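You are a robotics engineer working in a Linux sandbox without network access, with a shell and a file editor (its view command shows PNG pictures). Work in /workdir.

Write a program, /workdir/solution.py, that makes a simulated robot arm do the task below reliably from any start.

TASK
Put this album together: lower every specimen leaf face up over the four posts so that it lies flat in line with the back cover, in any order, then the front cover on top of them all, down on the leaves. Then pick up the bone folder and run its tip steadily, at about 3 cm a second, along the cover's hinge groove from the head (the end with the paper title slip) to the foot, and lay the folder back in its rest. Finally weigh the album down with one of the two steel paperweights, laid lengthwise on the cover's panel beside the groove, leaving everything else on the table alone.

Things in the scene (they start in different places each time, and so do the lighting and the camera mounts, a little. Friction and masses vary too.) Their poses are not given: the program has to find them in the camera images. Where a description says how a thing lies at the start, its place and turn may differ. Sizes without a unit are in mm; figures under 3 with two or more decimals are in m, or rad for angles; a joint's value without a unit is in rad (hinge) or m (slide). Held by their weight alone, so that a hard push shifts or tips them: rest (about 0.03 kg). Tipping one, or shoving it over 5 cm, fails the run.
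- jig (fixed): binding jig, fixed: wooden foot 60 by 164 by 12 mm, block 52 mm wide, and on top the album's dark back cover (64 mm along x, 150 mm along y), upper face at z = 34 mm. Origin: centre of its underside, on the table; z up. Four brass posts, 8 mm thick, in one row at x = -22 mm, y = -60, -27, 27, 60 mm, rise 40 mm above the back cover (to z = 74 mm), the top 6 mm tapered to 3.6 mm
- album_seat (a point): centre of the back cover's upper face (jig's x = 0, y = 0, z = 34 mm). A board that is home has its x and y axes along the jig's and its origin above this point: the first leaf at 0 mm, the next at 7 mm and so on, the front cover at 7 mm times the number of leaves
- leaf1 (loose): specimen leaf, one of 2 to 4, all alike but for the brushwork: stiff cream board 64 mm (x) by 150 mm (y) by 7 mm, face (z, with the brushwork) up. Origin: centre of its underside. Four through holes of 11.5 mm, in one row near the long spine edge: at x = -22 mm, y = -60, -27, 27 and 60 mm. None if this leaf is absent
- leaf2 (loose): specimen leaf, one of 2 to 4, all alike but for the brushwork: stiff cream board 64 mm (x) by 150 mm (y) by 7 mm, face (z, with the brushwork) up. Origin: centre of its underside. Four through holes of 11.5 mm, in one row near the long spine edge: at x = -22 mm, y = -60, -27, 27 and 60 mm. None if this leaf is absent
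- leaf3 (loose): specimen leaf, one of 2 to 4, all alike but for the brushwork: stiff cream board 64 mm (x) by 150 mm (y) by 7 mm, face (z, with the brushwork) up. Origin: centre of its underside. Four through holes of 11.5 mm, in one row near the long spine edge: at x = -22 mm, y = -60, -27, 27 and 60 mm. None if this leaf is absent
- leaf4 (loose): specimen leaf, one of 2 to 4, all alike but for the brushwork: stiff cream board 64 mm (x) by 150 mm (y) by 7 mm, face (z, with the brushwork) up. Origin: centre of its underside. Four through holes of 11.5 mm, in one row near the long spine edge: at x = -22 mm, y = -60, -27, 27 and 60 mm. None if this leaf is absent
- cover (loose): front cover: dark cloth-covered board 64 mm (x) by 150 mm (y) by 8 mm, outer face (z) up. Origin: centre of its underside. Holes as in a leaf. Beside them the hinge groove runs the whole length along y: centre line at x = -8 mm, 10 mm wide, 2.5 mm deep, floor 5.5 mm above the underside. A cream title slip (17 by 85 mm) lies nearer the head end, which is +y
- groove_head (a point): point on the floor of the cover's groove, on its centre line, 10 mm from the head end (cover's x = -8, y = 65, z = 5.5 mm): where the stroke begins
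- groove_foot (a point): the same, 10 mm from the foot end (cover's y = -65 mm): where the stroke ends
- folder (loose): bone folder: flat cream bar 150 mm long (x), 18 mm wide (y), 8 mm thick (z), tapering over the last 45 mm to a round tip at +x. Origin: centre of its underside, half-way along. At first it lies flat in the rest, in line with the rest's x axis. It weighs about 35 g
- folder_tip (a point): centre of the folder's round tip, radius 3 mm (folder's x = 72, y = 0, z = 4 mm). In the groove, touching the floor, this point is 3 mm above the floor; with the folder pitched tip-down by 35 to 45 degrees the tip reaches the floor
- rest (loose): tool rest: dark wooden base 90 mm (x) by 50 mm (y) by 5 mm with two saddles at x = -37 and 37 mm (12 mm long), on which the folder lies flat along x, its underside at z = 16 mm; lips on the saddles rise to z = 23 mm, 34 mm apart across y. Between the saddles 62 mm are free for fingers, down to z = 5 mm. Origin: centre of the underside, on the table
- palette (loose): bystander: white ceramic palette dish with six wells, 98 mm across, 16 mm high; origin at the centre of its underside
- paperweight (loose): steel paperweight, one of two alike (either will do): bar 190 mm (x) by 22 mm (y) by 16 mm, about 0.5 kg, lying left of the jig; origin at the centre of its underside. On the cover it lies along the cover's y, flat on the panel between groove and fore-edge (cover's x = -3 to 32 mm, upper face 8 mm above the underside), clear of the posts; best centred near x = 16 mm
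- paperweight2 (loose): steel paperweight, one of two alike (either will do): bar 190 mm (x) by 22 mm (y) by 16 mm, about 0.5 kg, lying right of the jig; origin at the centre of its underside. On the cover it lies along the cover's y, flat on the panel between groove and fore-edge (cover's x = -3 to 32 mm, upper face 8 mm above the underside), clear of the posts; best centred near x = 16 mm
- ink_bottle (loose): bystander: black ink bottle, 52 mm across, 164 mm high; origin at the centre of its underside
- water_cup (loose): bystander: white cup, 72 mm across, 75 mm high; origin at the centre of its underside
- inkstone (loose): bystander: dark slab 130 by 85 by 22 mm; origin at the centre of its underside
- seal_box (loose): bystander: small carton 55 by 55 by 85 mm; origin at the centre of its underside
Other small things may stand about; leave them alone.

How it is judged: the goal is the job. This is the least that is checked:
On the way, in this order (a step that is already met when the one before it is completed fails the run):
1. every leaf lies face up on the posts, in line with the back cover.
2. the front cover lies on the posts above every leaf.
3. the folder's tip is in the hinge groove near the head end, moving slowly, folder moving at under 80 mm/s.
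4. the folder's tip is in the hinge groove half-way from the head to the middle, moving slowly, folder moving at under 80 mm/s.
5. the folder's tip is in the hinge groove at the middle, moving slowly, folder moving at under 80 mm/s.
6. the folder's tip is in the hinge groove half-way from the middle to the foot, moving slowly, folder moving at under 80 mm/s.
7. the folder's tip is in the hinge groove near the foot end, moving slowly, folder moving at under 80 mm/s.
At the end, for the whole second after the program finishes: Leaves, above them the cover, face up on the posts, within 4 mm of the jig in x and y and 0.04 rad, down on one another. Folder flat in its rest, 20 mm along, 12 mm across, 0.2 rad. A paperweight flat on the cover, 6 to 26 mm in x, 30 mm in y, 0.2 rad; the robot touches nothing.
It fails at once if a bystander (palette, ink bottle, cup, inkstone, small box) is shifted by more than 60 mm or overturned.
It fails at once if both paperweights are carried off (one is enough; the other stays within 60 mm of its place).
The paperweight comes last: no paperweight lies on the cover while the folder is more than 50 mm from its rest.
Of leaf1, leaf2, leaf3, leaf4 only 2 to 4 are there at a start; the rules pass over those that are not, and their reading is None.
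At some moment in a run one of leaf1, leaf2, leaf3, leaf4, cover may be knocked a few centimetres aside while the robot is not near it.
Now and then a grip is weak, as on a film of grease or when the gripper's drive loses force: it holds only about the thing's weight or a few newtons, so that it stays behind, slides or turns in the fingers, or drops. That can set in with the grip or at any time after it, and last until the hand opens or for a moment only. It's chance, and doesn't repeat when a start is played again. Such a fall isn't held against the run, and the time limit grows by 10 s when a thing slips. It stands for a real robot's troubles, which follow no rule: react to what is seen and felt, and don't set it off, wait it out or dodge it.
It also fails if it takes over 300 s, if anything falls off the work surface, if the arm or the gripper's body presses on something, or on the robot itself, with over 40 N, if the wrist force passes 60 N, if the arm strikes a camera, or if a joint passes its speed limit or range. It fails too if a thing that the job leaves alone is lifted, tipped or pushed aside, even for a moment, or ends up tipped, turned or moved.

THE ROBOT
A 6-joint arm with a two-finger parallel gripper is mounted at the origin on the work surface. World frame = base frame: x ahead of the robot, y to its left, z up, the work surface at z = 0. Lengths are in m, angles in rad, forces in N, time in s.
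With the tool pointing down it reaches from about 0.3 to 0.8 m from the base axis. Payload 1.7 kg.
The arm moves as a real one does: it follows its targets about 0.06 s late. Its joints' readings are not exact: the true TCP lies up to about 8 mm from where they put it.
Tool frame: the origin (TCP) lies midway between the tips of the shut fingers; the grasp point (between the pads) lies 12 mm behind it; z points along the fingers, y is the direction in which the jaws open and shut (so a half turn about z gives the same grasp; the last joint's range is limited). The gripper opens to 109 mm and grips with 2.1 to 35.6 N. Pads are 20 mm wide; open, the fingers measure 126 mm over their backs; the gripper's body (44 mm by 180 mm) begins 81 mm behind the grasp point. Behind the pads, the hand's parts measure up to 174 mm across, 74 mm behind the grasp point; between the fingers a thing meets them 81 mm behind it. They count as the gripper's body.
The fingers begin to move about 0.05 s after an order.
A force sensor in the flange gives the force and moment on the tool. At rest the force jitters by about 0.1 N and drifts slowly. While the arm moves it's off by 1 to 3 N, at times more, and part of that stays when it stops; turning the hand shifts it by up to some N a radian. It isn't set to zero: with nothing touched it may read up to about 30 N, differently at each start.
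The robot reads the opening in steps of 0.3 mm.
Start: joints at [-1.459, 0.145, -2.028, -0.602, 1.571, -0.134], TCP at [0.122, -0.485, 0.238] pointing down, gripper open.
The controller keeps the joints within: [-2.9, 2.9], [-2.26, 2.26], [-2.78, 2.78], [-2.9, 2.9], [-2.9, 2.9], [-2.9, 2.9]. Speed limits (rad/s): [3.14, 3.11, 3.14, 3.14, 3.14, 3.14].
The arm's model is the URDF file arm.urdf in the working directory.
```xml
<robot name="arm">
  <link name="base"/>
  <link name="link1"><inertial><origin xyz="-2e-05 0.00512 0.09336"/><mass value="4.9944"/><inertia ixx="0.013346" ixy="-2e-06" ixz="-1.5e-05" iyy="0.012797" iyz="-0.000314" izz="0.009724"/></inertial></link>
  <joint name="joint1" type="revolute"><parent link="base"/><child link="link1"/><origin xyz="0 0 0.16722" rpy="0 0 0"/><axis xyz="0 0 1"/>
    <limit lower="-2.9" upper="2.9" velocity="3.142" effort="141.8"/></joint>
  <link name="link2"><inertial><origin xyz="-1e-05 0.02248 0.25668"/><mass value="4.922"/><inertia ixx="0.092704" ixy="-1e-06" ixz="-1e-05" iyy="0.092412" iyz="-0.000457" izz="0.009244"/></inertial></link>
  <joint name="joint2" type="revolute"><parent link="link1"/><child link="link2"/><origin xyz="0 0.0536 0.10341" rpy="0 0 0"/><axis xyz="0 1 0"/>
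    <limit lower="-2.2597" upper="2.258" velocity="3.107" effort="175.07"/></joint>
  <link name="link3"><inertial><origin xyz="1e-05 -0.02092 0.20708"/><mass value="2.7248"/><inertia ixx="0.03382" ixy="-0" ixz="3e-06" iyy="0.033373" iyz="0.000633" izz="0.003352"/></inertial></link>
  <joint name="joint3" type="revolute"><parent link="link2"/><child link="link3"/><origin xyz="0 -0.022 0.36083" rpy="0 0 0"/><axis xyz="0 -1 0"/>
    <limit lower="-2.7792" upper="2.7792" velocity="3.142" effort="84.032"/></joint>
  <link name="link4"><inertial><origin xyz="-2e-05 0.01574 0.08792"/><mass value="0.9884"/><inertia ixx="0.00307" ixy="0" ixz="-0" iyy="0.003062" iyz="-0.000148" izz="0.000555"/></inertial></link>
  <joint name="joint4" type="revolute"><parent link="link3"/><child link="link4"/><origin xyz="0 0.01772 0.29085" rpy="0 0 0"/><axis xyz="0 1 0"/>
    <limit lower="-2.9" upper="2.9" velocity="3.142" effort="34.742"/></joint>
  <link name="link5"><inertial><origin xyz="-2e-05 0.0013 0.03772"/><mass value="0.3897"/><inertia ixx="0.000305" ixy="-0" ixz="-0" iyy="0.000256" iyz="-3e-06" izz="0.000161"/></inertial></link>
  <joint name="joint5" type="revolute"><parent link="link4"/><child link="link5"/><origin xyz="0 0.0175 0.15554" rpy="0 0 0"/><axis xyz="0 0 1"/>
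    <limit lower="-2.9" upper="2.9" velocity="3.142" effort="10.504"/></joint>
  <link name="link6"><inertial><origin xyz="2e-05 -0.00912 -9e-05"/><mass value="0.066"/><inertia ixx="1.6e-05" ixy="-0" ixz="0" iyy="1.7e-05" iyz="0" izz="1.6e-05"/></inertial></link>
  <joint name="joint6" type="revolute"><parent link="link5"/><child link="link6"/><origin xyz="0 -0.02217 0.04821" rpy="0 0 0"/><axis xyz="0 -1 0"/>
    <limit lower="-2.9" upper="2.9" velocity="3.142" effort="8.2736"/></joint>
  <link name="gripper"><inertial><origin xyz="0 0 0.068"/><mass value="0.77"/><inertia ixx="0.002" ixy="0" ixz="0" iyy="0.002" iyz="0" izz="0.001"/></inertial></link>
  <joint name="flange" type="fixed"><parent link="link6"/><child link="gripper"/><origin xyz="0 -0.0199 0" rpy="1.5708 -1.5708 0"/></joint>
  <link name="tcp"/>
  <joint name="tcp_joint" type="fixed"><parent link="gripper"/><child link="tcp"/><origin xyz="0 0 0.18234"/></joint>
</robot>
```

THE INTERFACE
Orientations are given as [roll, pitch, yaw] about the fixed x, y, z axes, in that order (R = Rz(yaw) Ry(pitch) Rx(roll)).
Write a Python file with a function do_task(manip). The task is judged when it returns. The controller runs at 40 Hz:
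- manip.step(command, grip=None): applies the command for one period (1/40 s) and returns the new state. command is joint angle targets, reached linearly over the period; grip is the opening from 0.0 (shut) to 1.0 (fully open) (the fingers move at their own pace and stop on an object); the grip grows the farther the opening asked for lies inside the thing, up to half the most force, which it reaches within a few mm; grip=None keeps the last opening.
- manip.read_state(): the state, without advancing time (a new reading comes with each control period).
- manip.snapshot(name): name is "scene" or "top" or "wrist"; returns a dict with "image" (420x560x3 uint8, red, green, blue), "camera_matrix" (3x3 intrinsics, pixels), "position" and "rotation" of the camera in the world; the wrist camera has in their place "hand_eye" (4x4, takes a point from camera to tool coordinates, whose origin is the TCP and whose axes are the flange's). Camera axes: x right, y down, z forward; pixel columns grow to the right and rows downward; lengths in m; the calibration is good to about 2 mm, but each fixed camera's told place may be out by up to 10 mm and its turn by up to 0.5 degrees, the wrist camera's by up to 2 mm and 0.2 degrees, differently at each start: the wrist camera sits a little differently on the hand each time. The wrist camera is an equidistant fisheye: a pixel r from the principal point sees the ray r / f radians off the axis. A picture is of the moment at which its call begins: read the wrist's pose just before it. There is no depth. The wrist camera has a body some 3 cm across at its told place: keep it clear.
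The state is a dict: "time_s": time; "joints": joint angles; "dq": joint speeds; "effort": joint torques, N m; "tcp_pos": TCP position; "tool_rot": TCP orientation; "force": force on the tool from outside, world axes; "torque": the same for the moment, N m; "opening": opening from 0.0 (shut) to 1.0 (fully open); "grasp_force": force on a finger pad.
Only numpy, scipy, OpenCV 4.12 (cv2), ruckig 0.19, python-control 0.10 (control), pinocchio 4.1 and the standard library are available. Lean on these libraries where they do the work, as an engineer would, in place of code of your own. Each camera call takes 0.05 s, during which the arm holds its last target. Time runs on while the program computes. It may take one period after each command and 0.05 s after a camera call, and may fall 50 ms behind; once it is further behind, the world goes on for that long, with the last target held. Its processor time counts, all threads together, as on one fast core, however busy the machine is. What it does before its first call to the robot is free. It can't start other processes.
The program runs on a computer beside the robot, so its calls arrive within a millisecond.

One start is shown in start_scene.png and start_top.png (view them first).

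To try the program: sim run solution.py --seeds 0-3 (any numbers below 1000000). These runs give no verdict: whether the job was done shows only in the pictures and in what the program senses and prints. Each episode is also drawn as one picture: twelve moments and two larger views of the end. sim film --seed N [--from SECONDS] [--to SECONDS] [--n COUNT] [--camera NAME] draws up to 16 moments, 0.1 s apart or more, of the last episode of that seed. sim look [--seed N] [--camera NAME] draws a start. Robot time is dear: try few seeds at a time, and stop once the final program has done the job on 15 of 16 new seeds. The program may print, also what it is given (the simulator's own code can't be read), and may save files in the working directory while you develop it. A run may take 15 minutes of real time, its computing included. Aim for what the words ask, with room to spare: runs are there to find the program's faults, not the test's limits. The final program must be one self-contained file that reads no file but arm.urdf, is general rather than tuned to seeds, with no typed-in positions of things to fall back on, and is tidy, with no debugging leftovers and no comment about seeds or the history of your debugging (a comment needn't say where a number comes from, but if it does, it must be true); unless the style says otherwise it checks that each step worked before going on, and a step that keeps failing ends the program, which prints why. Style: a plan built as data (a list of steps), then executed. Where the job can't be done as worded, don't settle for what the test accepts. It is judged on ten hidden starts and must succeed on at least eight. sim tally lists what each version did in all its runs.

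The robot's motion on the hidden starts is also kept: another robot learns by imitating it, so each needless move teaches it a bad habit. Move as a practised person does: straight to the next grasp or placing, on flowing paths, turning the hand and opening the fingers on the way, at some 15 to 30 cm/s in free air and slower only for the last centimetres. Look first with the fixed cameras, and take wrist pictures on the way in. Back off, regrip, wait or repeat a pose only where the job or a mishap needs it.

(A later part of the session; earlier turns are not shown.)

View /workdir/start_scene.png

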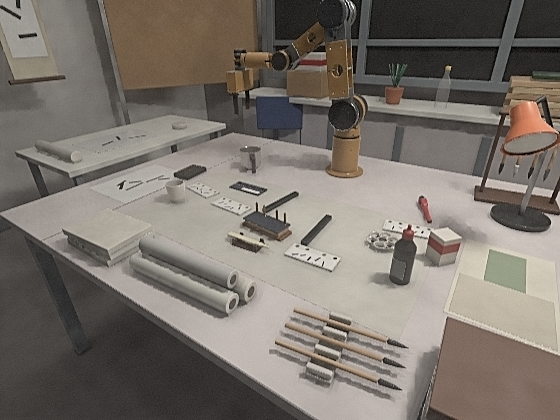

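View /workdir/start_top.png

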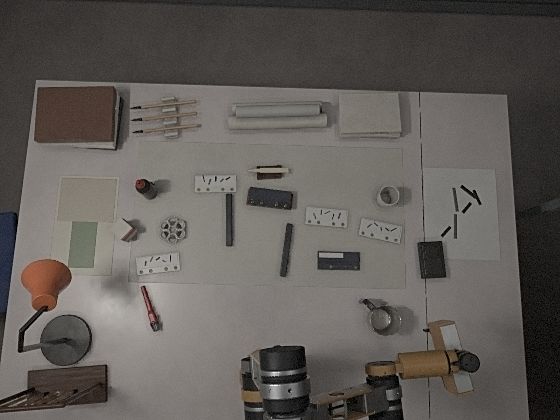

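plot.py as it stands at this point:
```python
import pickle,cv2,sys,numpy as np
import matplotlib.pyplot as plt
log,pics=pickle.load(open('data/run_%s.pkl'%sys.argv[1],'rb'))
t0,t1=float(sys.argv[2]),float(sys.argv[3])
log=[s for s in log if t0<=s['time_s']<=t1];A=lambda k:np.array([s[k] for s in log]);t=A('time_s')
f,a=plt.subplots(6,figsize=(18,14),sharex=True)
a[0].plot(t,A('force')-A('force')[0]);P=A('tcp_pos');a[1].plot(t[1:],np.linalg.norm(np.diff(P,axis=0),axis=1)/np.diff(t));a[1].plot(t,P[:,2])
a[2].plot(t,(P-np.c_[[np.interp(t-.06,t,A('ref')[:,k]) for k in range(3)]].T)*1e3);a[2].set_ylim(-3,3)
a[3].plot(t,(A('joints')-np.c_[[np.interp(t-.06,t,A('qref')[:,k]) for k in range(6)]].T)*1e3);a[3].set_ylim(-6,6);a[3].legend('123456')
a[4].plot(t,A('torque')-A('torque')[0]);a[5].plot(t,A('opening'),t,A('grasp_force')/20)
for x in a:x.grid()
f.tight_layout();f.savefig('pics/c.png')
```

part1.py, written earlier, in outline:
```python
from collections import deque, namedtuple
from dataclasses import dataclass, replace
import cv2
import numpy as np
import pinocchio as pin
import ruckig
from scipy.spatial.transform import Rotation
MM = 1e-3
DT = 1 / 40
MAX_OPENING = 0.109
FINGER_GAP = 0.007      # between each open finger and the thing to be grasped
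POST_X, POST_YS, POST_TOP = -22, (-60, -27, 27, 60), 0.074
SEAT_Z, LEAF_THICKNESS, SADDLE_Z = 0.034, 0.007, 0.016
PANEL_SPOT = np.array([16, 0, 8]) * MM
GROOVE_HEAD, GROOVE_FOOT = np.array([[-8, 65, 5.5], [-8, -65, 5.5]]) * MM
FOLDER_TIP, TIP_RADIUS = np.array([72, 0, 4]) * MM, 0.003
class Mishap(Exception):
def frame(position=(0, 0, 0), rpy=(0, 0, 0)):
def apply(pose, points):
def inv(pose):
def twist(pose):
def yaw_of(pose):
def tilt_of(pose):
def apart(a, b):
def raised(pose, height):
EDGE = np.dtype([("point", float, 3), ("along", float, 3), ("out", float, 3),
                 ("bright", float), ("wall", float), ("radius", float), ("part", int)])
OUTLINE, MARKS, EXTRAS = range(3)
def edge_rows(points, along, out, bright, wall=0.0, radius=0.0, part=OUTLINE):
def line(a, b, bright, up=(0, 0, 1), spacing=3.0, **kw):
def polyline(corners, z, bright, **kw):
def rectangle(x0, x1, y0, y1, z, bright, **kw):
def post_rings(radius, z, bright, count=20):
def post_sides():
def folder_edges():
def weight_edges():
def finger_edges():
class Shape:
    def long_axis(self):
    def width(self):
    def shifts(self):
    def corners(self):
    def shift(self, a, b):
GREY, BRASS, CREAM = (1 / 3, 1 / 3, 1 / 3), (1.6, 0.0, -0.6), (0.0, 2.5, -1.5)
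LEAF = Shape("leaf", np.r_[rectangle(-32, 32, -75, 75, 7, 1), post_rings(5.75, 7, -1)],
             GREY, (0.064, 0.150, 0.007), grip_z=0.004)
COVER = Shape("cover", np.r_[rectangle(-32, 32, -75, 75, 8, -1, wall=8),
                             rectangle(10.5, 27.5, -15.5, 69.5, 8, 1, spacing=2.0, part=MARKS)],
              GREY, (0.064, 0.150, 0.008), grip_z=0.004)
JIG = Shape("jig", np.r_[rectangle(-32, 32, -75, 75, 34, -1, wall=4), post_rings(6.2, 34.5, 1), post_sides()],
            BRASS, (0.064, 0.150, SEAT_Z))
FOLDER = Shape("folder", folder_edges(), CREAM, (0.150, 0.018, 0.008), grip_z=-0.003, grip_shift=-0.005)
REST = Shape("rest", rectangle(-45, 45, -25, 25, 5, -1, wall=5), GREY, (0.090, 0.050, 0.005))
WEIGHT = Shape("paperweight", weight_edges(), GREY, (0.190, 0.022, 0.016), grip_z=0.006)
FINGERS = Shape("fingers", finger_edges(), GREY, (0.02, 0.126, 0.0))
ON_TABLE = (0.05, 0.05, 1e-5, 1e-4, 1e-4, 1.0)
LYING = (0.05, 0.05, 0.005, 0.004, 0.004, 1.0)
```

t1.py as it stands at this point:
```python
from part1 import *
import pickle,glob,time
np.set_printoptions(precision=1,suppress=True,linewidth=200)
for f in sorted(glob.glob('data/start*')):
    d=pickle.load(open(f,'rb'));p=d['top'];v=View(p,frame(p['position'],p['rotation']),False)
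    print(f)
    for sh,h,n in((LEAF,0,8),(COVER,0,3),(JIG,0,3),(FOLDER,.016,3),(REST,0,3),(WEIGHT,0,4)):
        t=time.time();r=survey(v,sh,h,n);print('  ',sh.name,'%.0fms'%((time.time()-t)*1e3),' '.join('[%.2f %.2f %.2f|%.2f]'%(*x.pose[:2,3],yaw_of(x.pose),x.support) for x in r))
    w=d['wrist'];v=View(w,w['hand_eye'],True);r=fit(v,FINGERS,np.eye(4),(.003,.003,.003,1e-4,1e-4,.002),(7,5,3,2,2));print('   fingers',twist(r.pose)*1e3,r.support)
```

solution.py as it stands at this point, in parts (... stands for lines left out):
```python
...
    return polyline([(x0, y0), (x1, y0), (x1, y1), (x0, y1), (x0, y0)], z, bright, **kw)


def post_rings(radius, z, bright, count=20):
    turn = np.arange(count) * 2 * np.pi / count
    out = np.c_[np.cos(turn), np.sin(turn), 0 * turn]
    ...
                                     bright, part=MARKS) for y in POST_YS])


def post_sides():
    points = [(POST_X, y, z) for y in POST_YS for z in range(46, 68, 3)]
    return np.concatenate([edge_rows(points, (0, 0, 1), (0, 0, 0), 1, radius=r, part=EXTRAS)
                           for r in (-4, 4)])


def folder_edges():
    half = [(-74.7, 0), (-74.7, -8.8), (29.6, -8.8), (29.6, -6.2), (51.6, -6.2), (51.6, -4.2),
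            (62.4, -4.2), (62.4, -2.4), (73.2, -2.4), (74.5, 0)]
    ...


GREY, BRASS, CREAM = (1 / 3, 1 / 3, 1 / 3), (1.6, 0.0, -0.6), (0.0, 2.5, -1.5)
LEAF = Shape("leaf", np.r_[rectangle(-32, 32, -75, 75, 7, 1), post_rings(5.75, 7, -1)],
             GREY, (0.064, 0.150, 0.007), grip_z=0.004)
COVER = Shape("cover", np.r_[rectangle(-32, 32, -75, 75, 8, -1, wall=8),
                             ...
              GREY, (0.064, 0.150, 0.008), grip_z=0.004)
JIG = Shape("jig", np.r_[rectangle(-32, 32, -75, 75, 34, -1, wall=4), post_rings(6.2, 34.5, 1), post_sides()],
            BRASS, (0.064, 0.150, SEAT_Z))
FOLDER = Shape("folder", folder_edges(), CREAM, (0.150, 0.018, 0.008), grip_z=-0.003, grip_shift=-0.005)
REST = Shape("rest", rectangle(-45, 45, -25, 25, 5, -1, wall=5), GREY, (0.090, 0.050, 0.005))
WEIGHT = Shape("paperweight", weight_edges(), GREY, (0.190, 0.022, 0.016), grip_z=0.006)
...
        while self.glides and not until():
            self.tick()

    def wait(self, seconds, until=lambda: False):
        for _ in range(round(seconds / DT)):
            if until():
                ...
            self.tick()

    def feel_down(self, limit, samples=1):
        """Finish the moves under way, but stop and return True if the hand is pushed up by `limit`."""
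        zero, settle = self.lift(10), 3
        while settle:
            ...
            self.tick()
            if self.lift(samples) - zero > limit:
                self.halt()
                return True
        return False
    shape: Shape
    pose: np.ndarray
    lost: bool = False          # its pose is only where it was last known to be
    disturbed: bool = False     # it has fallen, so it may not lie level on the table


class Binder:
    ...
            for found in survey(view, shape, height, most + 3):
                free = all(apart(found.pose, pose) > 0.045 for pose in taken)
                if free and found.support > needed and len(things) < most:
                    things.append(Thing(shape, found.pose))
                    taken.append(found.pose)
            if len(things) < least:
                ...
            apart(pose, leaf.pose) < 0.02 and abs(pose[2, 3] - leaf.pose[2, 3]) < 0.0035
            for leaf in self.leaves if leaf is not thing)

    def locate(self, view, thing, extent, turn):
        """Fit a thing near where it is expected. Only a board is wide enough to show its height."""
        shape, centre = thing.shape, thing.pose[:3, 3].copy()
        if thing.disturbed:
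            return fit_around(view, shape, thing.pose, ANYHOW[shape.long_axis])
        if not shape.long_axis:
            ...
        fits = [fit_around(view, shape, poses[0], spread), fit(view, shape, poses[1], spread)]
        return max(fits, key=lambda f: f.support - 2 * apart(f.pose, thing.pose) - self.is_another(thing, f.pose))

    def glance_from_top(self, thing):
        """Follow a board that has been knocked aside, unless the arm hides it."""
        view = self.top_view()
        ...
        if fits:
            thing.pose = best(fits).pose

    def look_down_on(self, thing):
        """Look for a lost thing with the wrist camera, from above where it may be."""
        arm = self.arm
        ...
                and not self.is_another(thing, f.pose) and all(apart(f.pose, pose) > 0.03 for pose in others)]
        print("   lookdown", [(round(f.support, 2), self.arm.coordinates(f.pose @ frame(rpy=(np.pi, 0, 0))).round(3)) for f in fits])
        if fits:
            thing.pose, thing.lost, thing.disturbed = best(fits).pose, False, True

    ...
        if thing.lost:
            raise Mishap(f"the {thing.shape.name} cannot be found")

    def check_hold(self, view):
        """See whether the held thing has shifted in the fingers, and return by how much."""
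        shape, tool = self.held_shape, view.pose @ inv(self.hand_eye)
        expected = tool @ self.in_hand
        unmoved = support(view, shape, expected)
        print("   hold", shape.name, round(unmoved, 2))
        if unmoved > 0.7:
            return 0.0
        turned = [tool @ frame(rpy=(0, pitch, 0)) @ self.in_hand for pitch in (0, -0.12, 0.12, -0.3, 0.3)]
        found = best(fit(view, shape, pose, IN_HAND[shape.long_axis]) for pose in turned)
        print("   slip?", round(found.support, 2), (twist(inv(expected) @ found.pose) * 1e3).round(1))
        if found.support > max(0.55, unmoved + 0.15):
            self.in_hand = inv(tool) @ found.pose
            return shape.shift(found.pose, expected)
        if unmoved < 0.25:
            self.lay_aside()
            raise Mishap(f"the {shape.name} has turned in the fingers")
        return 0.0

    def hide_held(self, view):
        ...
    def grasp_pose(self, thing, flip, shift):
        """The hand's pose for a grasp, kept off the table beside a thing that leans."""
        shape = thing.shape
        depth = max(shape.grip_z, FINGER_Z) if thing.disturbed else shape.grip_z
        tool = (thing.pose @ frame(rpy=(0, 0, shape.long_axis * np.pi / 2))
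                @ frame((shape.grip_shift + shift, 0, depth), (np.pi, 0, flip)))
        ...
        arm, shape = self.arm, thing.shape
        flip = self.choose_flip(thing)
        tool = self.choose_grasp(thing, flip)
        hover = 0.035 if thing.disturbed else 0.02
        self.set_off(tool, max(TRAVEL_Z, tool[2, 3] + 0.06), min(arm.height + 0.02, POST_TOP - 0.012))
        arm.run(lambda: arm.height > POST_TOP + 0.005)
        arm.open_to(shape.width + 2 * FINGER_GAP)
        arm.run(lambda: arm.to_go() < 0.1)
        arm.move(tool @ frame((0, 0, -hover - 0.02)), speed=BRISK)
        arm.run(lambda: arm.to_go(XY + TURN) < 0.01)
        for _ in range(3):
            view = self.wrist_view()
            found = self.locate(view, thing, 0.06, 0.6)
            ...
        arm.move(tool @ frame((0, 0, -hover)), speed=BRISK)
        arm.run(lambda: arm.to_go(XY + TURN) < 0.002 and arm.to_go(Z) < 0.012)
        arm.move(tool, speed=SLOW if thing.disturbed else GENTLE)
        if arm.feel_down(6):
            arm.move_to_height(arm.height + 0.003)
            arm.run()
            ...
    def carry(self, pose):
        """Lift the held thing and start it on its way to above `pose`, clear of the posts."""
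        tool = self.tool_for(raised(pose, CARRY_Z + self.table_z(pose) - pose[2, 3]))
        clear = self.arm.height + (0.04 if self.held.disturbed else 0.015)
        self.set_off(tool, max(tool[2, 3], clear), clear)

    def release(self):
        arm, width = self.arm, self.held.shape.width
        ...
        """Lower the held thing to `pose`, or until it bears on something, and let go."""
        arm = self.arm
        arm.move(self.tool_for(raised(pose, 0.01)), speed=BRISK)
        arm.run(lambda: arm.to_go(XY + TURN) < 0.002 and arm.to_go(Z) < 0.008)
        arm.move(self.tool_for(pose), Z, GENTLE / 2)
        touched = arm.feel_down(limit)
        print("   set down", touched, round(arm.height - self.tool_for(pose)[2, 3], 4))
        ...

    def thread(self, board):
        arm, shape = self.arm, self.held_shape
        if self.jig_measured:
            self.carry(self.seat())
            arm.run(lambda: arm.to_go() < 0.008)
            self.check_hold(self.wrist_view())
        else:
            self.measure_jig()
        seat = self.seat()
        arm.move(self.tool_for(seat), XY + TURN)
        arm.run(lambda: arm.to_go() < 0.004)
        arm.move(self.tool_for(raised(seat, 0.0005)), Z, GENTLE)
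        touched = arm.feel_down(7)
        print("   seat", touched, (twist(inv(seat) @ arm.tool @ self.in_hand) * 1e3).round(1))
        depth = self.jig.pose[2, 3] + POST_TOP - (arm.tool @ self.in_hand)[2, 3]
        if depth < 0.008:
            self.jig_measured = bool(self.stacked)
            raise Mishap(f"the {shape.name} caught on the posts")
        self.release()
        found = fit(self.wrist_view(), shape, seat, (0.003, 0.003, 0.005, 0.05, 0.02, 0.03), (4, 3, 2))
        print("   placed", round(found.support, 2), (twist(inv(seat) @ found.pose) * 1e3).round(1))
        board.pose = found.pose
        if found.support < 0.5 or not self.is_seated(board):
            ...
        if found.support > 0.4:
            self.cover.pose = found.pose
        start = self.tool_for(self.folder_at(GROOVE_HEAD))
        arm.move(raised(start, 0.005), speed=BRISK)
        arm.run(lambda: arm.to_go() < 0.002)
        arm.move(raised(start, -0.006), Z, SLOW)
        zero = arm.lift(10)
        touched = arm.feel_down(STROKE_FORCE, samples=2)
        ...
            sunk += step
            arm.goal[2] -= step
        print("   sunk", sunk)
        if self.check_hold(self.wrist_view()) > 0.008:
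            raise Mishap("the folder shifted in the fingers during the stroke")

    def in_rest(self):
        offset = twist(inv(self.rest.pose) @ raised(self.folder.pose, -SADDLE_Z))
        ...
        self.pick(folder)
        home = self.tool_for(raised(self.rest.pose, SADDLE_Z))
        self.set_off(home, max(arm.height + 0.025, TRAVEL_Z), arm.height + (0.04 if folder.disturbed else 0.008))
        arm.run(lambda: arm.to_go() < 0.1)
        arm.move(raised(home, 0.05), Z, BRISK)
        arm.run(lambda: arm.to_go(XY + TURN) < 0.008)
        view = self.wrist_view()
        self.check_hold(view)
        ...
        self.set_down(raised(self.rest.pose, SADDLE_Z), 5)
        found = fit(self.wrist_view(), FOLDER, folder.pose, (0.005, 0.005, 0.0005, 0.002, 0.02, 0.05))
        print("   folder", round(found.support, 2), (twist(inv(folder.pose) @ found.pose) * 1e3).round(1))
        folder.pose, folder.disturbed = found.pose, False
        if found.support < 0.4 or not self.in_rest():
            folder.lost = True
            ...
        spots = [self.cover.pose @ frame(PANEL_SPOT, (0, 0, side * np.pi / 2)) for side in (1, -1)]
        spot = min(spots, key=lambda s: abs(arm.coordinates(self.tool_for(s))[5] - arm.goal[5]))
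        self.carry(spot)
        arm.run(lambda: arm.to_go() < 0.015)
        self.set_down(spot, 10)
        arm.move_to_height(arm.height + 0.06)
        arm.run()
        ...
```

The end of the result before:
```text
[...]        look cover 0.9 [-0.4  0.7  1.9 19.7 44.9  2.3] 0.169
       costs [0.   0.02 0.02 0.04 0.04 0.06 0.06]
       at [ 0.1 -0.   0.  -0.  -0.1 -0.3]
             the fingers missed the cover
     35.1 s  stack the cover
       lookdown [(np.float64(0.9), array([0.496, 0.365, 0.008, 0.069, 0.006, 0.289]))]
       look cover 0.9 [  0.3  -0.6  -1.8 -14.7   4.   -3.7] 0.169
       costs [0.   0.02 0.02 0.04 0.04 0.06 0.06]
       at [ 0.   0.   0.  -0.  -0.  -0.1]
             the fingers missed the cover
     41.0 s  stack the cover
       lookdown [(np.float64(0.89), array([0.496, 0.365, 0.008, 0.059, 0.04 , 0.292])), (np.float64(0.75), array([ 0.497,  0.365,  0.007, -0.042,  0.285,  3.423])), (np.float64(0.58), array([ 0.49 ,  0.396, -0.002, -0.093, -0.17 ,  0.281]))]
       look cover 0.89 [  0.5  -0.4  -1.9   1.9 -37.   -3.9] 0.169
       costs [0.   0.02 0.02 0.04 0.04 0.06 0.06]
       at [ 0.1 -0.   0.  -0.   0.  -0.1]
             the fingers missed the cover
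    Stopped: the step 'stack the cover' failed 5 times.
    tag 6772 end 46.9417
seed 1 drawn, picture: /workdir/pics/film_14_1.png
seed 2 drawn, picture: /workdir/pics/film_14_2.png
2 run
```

```bash
cd /workdir; python3 plot.py 7413 19 44; cat > t4.py <<'E'
import solution as S,dbg,cv2,numpy as np
from solution import *
np.set_printoptions(precision=1,suppress=True,linewidth=200)
log,pics,view=dbg.load(S,'6772');ims=[]
for i,p in enumerate(pics):
  if 19<p['state']['time_s']<27 and p['name']=='wrist':
    v=view(i);r=fit(v,COVER,frame((.496,.365,.0),(0,0,.29)),LYING);print(i,r.pose[:3,3]*1e3,r.support)
    ims.append(dbg.draw(S,v,COVER,r.pose,3)[200:1000,550:1150])
cv2.imwrite('pics/a.png',np.hstack(ims))
E
python3 t4.py
```

View /workdir/pics/c.png

View /workdir/pics/a.png

```text
15 [496. 365.   0.] 0.0
17 [497.4 365.2   0.1] 0.82
18 [497.1 364.6   3.4] 0.82
19 [497.2 364.9   2.9] 0.82
```

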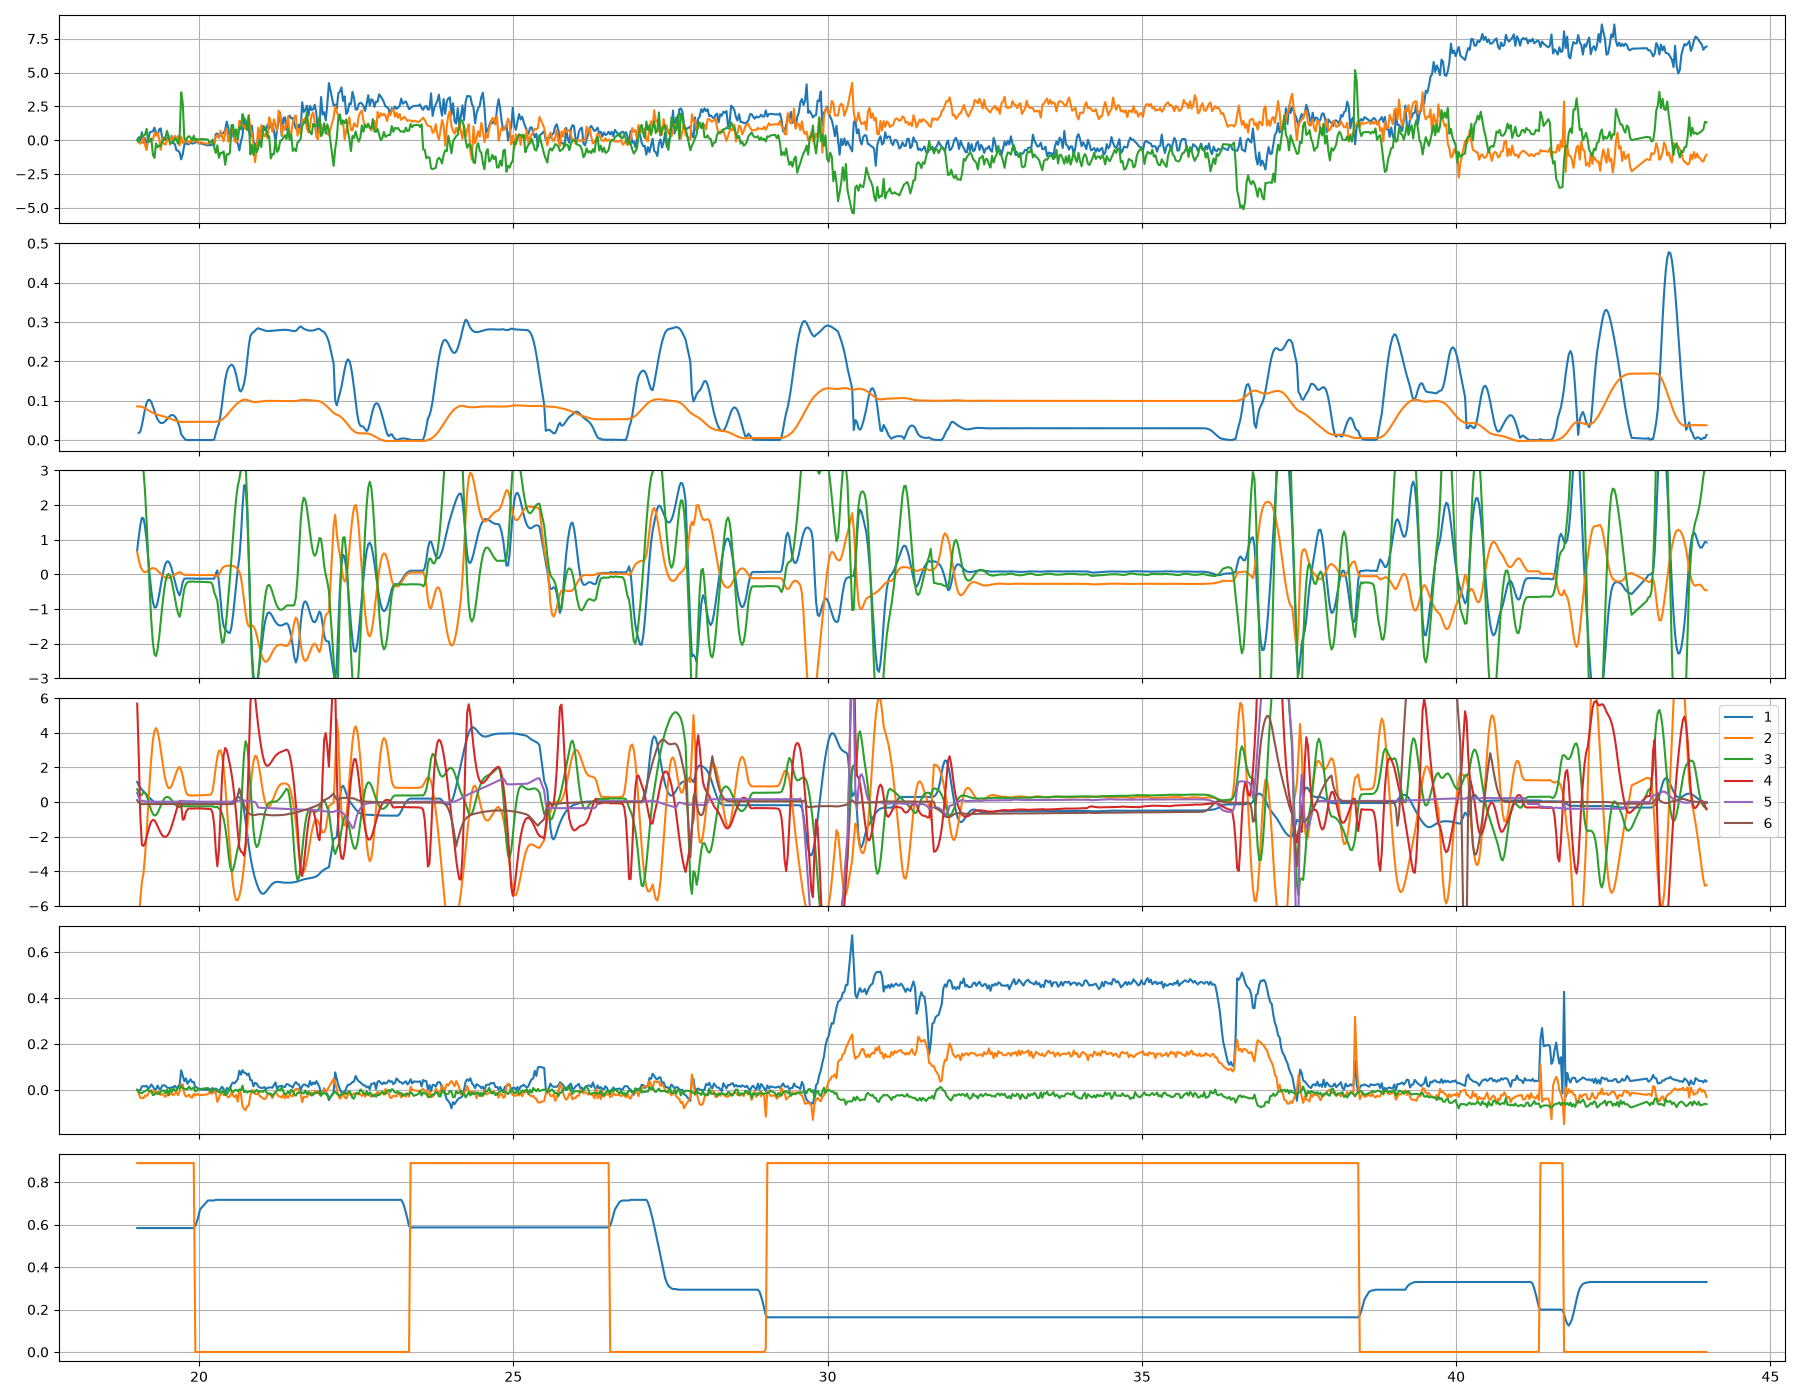

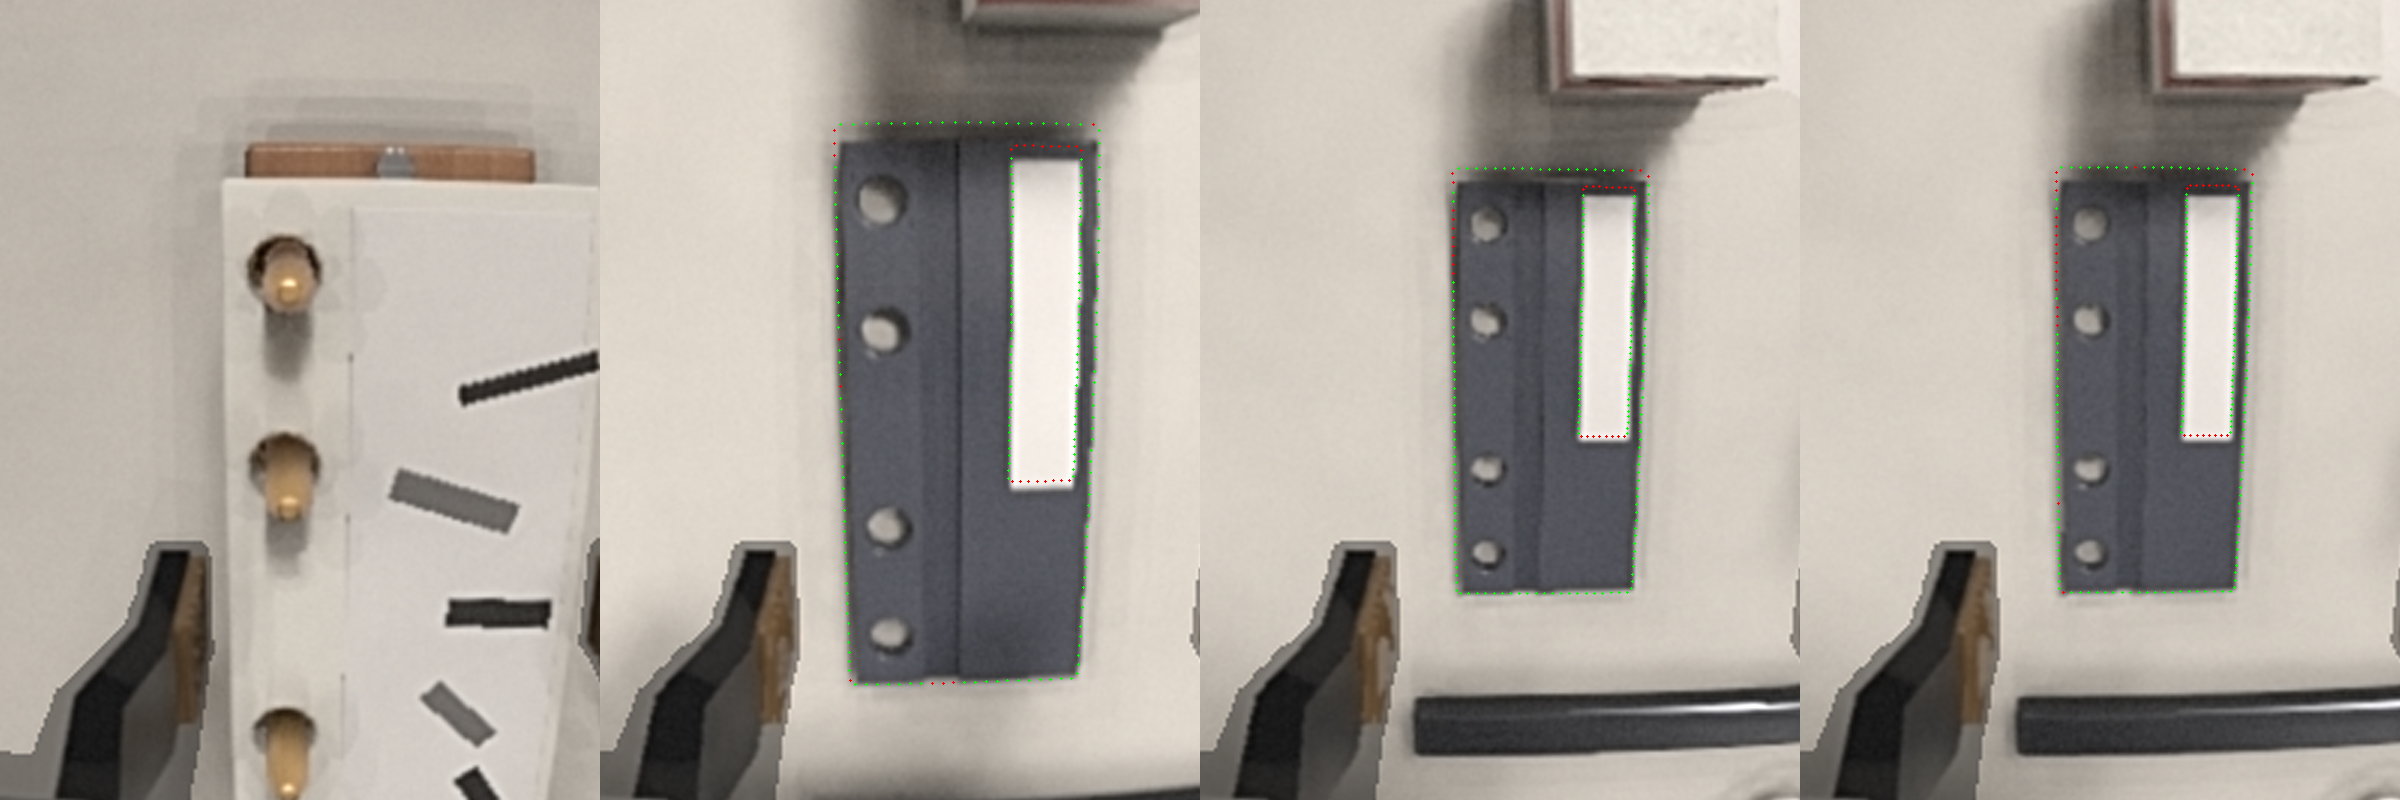

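```bash
cd /workdir; cat > ed.py <<'E'
def edit(fn,*pairs):
    s=open(fn).read()
    for a,b in zip(pairs[::2],pairs[1::2]):
        if isinstance(a,tuple):
            assert s.count(a[0])==1,a; i=s.index(a[0]);j=s.index(a[1],i);s=s[:i]+b+s[j:]
        else:
            assert s.count(a)==1,(s.count(a),a);s=s.replace(a,b)
    open(fn,'w').write(s)
E
python3 - <<'E'
from ed import edit
edit('solution.py',
('def post_rings','def post_sides'),'''def post_rings(radius, z, bright, hole=False, **kw):
    turn = np.arange(20) * 2 * np.pi / 20
    radial = np.c_[np.cos(turn), np.sin(turn), 0 * turn]
    return np.concatenate([edge_rows(radial * radius + (POST_X, y, z), np.cross((0, 0, 1), radial),
                                     -radial if hole else radial, bright, **kw) for y in POST_YS])


''',
'def folder_edges():','''def cover_edges():
    slip = [(10.5, -15.5, 8), (27.5, -15.5, 8), (27.5, 69.5, 8), (10.5, 69.5, 8)]
    return np.concatenate([rectangle(-32, 32, -75, 75, 8, -1, wall=8),
                           post_rings(5.75, 8, -1, hole=True, wall=8, part=EXTRAS),
                           *(line(slip[k - 1], slip[k], 1, spacing=0.7 if k % 2 else 2.5, part=MARKS)
                             for k in range(4))])


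def folder_edges():''',
('LEAF = Shape','FOLDER = Shape'),'''LEAF = Shape("leaf", np.r_[rectangle(-32, 32, -75, 75, 7, 1), post_rings(5.75, 7, 1, hole=True, part=MARKS)],
             GREY, (0.064, 0.150, 0.007), grip_z=0.004)
COVER = Shape("cover", cover_edges(), GREY, (0.064, 0.150, 0.008), grip_z=0.004)
JIG = Shape("jig", np.r_[rectangle(-32, 32, -75, 75, 34, -1, wall=4), post_rings(6.2, 34.5, 1, part=MARKS),
                         post_sides()], BRASS, (0.064, 0.150, SEAT_Z))
''',
'''    def wait(self, seconds''','''    def blend(self, seconds):
        """Go on until the moves under way are within `seconds` of their end."""
        self.run(lambda: all(glide.profile.duration - glide.time <= seconds for glide in self.glides))

    def wait(self, seconds''',
'''    disturbed: bool = False     # it has fallen, so it may not lie level on the table
''','''    base: float | None = 0.0    # height above the table at which it lies level; None if it lies anyhow

    @property
    def askew(self):
        return self.base is None
''',
'things.append(Thing(shape, found.pose))','things.append(Thing(shape, found.pose, base=height))',
('    def locate(self','    def glance_from_top'),'''    def level_pose(self, pose, base):
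        return frame((*pose[:2, 3], self.table_z(pose) + base), (0, 0, yaw_of(pose)))

    def locate(self, view, thing, extent, turn):
        """Fit a thing near where it is expected. Only a board is wide enough to show its height."""
        shape = thing.shape
        if thing.askew:
            return fit_around(view, shape, thing.pose, ANYHOW[shape.long_axis])
        centre = self.level_pose(thing.pose, thing.base)[:3, 3]
        yaws = yaw_of(thing.pose) + np.arange(-turn, turn + 0.01, 0.1)
        first, second = search(view, shape, centre, extent, yaws, 0.003, 2)
        spread = ON_TABLE if self.table_points else LYING
        fits = [fit_around(view, shape, first, spread), fit(view, shape, second, spread)]
        if shape.long_axis:
            fits = [fit(view, shape, found.pose, LYING, (3, 2, 2)) for found in fits]
        return max(fits, key=lambda f: f.support - 2 * apart(f.pose, thing.pose) - self.is_another(thing, f.pose))

''',
('    def look_down_on','    def check_hold'),'''    def spot_lost(self, thing, needed):
        """Look for a lost thing with the wrist camera, from where the hand is."""
        view, shape, table = self.wrist_view(), thing.shape, self.table_z(thing.pose)
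        heights = [0.005] + ([0.03, 0.06] if apart(thing.pose, self.jig.pose) < 0.2 else [])
        others = [weight.pose for weight in self.weights if weight is not thing and shape is WEIGHT]
        fits = [f for f in search_fallen(view, shape, thing.pose[:3, 3], table + np.array(heights), 0.12)
                if f.support > needed and f.pose[2, 3] > table - 0.012
                and not self.is_another(thing, f.pose) and all(apart(f.pose, pose) > 0.03 for pose in others)]
        print("   spot", [(round(float(f.support), 2), self.arm.coordinates(f.pose @ frame(rpy=(np.pi, 0, 0))).round(3)) for f in fits])
        if not fits:
            return False
        found = best(fits)
        thing.pose, thing.lost, thing.base = found.pose, False, None
        bases = [0.0]
        if shape is FOLDER and apart(found.pose, self.rest.pose) < 0.03:
            bases = [SADDLE_Z]
        elif not shape.long_axis and apart(found.pose, self.cover.pose) < 0.06:
            bases = [self.cover.pose[2, 3] + COVER.size[2] - table]
        for base in bases:
            level = fit_around(view, shape, self.level_pose(found.pose, base), ON_TABLE)
            print("   level", base, level.support)
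            if level.support > found.support - 0.1 and shape.shift(level.pose, found.pose) < (0.004 if shape.long_axis else 0.012):
                thing.pose, thing.base = level.pose, base
        return True

    def look_down_on(self, thing):
        self.set_off(frame(thing.pose[:3, 3], (np.pi, 0, self.arm.goal[5])), 0.16, POST_TOP)
        self.arm.run()
        return self.spot_lost(thing, 0.55)

    def find_lost(self, thing):
        """Find a lost thing: from here, else from higher up, else from the top with the arm aside."""
        if self.spot_lost(thing, 0.8) or self.look_down_on(thing):
            return
        side = -1 if thing.pose[1, 3] > 0 else 1
        self.arm.move(frame((0.3, side * 0.25, 0.22), (np.pi, 0, np.pi / 2)))
        self.arm.run()
        others = [other.pose for other in (*self.leaves, *self.weights)
                  if other is not thing and other.shape is thing.shape]
        fits = [f for f in survey(self.top_view(), thing.shape, self.table_z(thing.pose), 8)
                if all(apart(f.pose, pose) > 0.04 for pose in others)]
        if fits:
            thing.pose = fits[0].pose
        if not self.look_down_on(thing):
            raise Mishap(f"the {thing.shape.name} cannot be found")

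''',
'''and return by how much."""''','''and return whether it has."""''',
'''        if unmoved > 0.7:
            return 0.0''','''        if unmoved > 0.7:
            return False''',
'return shape.shift(found.pose, expected)','return True',
'''turned in the fingers")
        return 0.0''','''turned in the fingers")
        return False''',
'depth = max(shape.grip_z, FINGER_Z) if thing.disturbed else shape.grip_z','depth = shape.grip_z if thing.base == SADDLE_Z else max(shape.grip_z, FINGER_Z)',
('        hover = 0.035 if','        if arm.feel_down(6)'),'''        hover = frame((0, 0, -0.035 if thing.askew else -0.022))
        if apart(tool, arm.tool) < 0.025 and abs(arm.coordinates(tool)[5] - arm.goal[5]) < 0.2:
            arm.open_to(shape.width + 2 * FINGER_GAP)
            arm.move(tool @ hover @ hover, speed=BRISK)
            arm.blend(0.1)
        else:
            self.set_off(tool, max(TRAVEL_Z, tool[2, 3] + 0.06), min(arm.height + 0.015, POST_TOP - 0.015))
            arm.run(lambda: arm.height > POST_TOP + 0.005)
            arm.open_to(shape.width + 2 * FINGER_GAP)
            arm.blend(0.1 if thing.askew else 0.5)
            arm.move(tool @ hover, speed=BRISK)
            arm.wait(0.35)
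        for _ in range(3):
            view = self.wrist_view()
            found = self.locate(view, thing, 0.06, 0.6)
            print("   look", shape.name, round(found.support, 2), (twist(inv(thing.pose) @ found.pose) * 1e3).round(1), round(arm.height, 3))
            if found.support < 0.45 or self.is_another(thing, found.pose):
                thing.lost = True
                raise Mishap(f"the {shape.name} is not where it was expected")
            surprise = shape.shift(found.pose, thing.pose)
            if shape.long_axis and not thing.askew:
                self.note_table(found.pose, thing.pose)
            thing.pose = found.pose
            tool = self.choose_grasp(thing, flip, view)
            if not arm.can_reach(tool, 0.025):
                raise Mishap(f"the {shape.name} needs the hand the other way round")
            if surprise < 0.035:
                break
            arm.brake()
            arm.move(tool @ hover @ hover, speed=BRISK)
            arm.blend(0.1)
        arm.move(tool @ hover, speed=BRISK)
        arm.run(lambda: arm.to_go(XY + TURN) < 0.005 and arm.to_go(Z) < (0.01 if thing.askew else 0.03))
        arm.move(tool, speed=SLOW if thing.askew else GENTLE)
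''',
('        if self.jig_measured:\n','        touched = arm.feel_down(7)'),'''        if self.jig_measured:
            self.carry(self.seat())
            arm.blend(0.3)
            arm.move(self.tool_for(raised(self.seat(), 0.0005)), Z, GENTLE)
            arm.wait(0.15)
            aim = self.check_hold(self.wrist_view())
        else:
            self.measure_jig()
            aim = True
        seat = self.seat()
        if aim:
            if arm.goal[2] < arm.height - 0.005:
                arm.brake()
                self.carry(seat)
            else:
                arm.move(self.tool_for(seat), XY + TURN)
            arm.blend(0.25)
            arm.move(self.tool_for(raised(seat, 0.0005)), Z, GENTLE)
''',
'''        arm.run(lambda: arm.to_go(XY + TURN) < 0.002 and arm.to_go(Z) < 0.008)
''','''        arm.blend(0.3)
''',
'''        arm.run(lambda: arm.to_go() < 0.1)
        arm.move(raised(home, 0.05), Z, BRISK)
        arm.run(lambda: arm.to_go(XY + TURN) < 0.008)
''','''        arm.blend(0.5)
        arm.move(raised(home, 0.025), Z, BRISK)
        arm.wait(0.35)
''',
'''        arm.run(lambda: arm.to_go() < 0.015)
''','''        arm.blend(0.3)
''',
'''        arm.move(raised(start, 0.005), speed=BRISK)
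        arm.run(lambda: arm.to_go() < 0.002)
''','''        arm.move(raised(start, 0.005), speed=BRISK)
        arm.blend(0.25)
''',
'''        if self.check_hold(self.wrist_view()) > 0.008:
            raise Mishap("the folder shifted in the fingers during the stroke")
''','''        before = self.in_hand
        self.check_hold(self.wrist_view())
        slide, _, _, _, turn, _ = twist(inv(before) @ self.in_hand)
        if abs(slide) > 0.004 or abs(turn) > 0.2 or sunk > 0.0029:
            raise Mishap("the folder gave way in the fingers during the stroke")
        self.in_hand = before
''',
'folder.pose, folder.disturbed = found.pose, False','folder.pose, folder.base = found.pose, SADDLE_Z',
'''        clear = self.arm.height + (0.04 if self.held.disturbed else 0.015)
        self.set_off(tool, max(tool[2, 3], clear), clear)
''','''        clear = tool[2, 3] - 0.01 if self.held.askew else min(self.arm.height + 0.015, tool[2, 3] - 0.01)
        self.set_off(tool, tool[2, 3], clear)
''',
)
s=open('solution.py').read().replace('.disturbed','.askew');open('solution.py','w').write(s)
E
rm part1.py part2.py; sed -i 's/from part1/from solution/' t1.py; python3 t4.py;  OPENBLAS_NUM_THREADS=1 python3 t1.py | grep -E "cover|paperw|folder|jig"
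cat > probe3.py <<'E'
import sys;sys.path.insert(0,'/workdir')
from solution import *
def do_task(m):
    b=Binder(m);a=b.arm;leaf=b.make_plan()[0][2][0];b.approach(leaf);z=a.height;a.wait(.3)
    a.move_to_height(z-.006,.004);print(a.feel_down(3),'gap mm',(z-a.height)*1e3)
    a.move_to_height(z+.01);a.run()
E
sim run probe3.py --seeds 3-6 | grep -E "gap|peaks"
```

```text
15 [496. 365.   0.] 0.0
17 [497.4 364.6   2. ] 0.7758620689655172
18 [499.  361.5  -3.6] 0.5845070422535211
19 [499.3 361.2  -4.6] 0.647887323943662
   cover 164ms [0.46 0.37 0.05|0.97] [0.49 0.08 -3.14|0.27] [0.49 0.09 -0.30|0.02]
   jig 153ms [0.46 0.36 0.04|0.84] [0.48 0.08 -0.30|0.82] [0.46 0.37 -3.02|0.25]
   folder 154ms [0.65 0.16 1.64|0.96] [0.65 0.15 -1.57|0.48] [0.65 0.12 1.64|0.48]
   paperweight 97ms [0.47 -0.05 0.02|0.93] [0.40 0.20 0.28|0.52] [0.23 0.40 0.51|0.24] [0.43 -0.05 0.02|0.07]
   cover 152ms [0.40 -0.37 -0.30|0.93] [0.39 -0.40 -0.29|0.40] [0.56 -0.01 0.26|0.05]
   jig 151ms [0.55 -0.01 0.27|0.62] [0.40 -0.37 -0.31|0.60] [0.39 -0.37 2.84|0.31]
   folder 148ms [0.68 -0.10 1.53|0.98] [0.67 -0.11 -1.58|0.60] [0.68 -0.08 -1.51|0.48]
   paperweight 90ms [0.45 0.14 0.09|0.97] [0.61 -0.20 0.10|0.96] [0.50 0.14 0.09|0.50] [0.42 0.14 0.08|0.09]
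   cover 153ms [0.43 0.36 0.19|0.92] [0.44 0.32 0.20|0.41] [0.44 -0.05 -0.26|0.13]
   jig 152ms [0.43 0.35 0.18|0.90] [0.43 -0.05 -0.26|0.80] [0.43 0.35 -2.95|0.25]
   folder 151ms [0.66 -0.03 1.39|0.80] [0.65 -0.05 -1.77|0.70] [0.65 -0.08 -1.76|0.14]
   paperweight 91ms [0.48 0.19 0.14|1.00] [0.42 -0.21 0.05|1.00] [0.39 -0.21 0.05|0.61] [0.53 0.20 0.14|0.28]
   cover 152ms [0.46 -0.41 -0.34|0.89] [0.47 -0.38 -0.35|0.51] [0.52 -0.09 0.05|0.29]
   jig 152ms [0.45 -0.40 -0.35|0.98] [0.52 -0.09 0.05|0.67] [0.45 -0.40 2.80|0.20]
   folder 151ms [0.71 -0.12 1.38|0.96] [0.70 -0.14 -1.72|0.70] [0.71 -0.11 -1.68|0.46]
   paperweight 93ms [0.51 0.13 0.10|1.00] [0.49 -0.29 2.94|0.98] [0.56 0.14 0.10|0.26] [0.52 -0.29 2.94|0.09]
   cover 156ms [0.52 0.37 0.29|0.82] [0.51 0.39 0.28|0.60] [0.43 -0.08 -0.21|0.14]
   jig 159ms [0.51 0.36 0.27|0.78] [0.44 -0.05 -0.24|0.77] [0.43 -0.08 -0.25|0.51]
   folder 153ms [0.56 0.06 1.29|0.99] [0.56 0.05 -1.88|0.68] [0.57 0.10 1.30|0.18]
   paperweight 92ms [0.58 -0.12 -0.03|0.95] [0.60 0.25 0.29|0.87] [0.23 0.40 0.49|0.34] [0.56 0.24 0.32|0.26]
   cover 153ms [0.40 0.42 -0.15|1.00] [0.40 0.45 -0.15|0.42] [0.43 -0.01 -0.14|0.14]
   jig 153ms [0.43 -0.01 -0.13|0.70] [0.40 0.41 -0.16|0.57] [0.40 0.41 2.99|0.28]
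   folder 150ms [0.52 -0.04 1.29|0.98] [0.52 -0.05 -1.87|0.60] [0.51 -0.08 -1.86|0.14]
   paperweight 95ms [0.44 -0.15 0.01|1.00] [0.44 0.28 0.48|0.90] [0.39 -0.15 0.01|0.65] [0.53 -0.07 1.26|0.41]
   cover 161ms [0.41 0.39 -0.10|0.93] [0.67 -0.12 0.02|0.34] [0.48 0.05 -0.07|0.12]
   jig 152ms [0.41 0.38 -0.11|0.94] [0.48 0.05 -0.07|0.91] [0.41 0.38 3.04|0.25]
   folder 159ms [0.68 -0.11 1.52|1.00] [0.68 -0.13 1.54|0.46] [0.68 -0.12 -1.57|0.40]
   paperweight 93ms [0.49 -0.08 3.04|1.00] [0.66 -0.16 1.51|0.74] [0.53 0.25 0.10|0.67] [0.50 0.25 0.10|0.00]
   cover 161ms [0.37 0.35 -0.10|0.90] [0.37 0.38 -0.07|0.39] [0.55 0.13 0.17|0.13]
   jig 157ms [0.42 0.08 -0.16|0.70] [0.37 0.34 -0.12|0.55] [0.36 0.34 3.04|0.25]
   folder 154ms [0.56 0.14 1.73|0.86] [0.56 0.12 -1.41|0.64] [0.56 0.09 -1.41|0.04]
   paperweight 94ms [0.56 0.28 -0.00|1.00] [0.58 -0.07 0.06|1.00] [0.53 0.28 0.00|0.11] [0.54 -0.07 0.06|0.00]
  peaks (forces smoothed over 0.04 s; joint_speed as a share of its limit): {'wrist_N': 19.49, 'joint_speed': 0.28}
    True gap mm 1.9546595402461422
  peaks (forces smoothed over 0.04 s; joint_speed as a share of its limit): {'wrist_N': 18.74, 'joint_speed': 0.39}
    True gap mm 1.0833680578363325
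  peaks (forces smoothed over 0.04 s; joint_speed as a share of its limit): {'wrist_N': 18.59, 'joint_speed': 0.4}
    True gap mm 0.8200991151172399
  peaks (forces smoothed over 0.04 s; joint_speed as a share of its limit): {'wrist_N': 11.18, 'joint_speed': 0.38}
    True gap mm 2.6230324853980993
```

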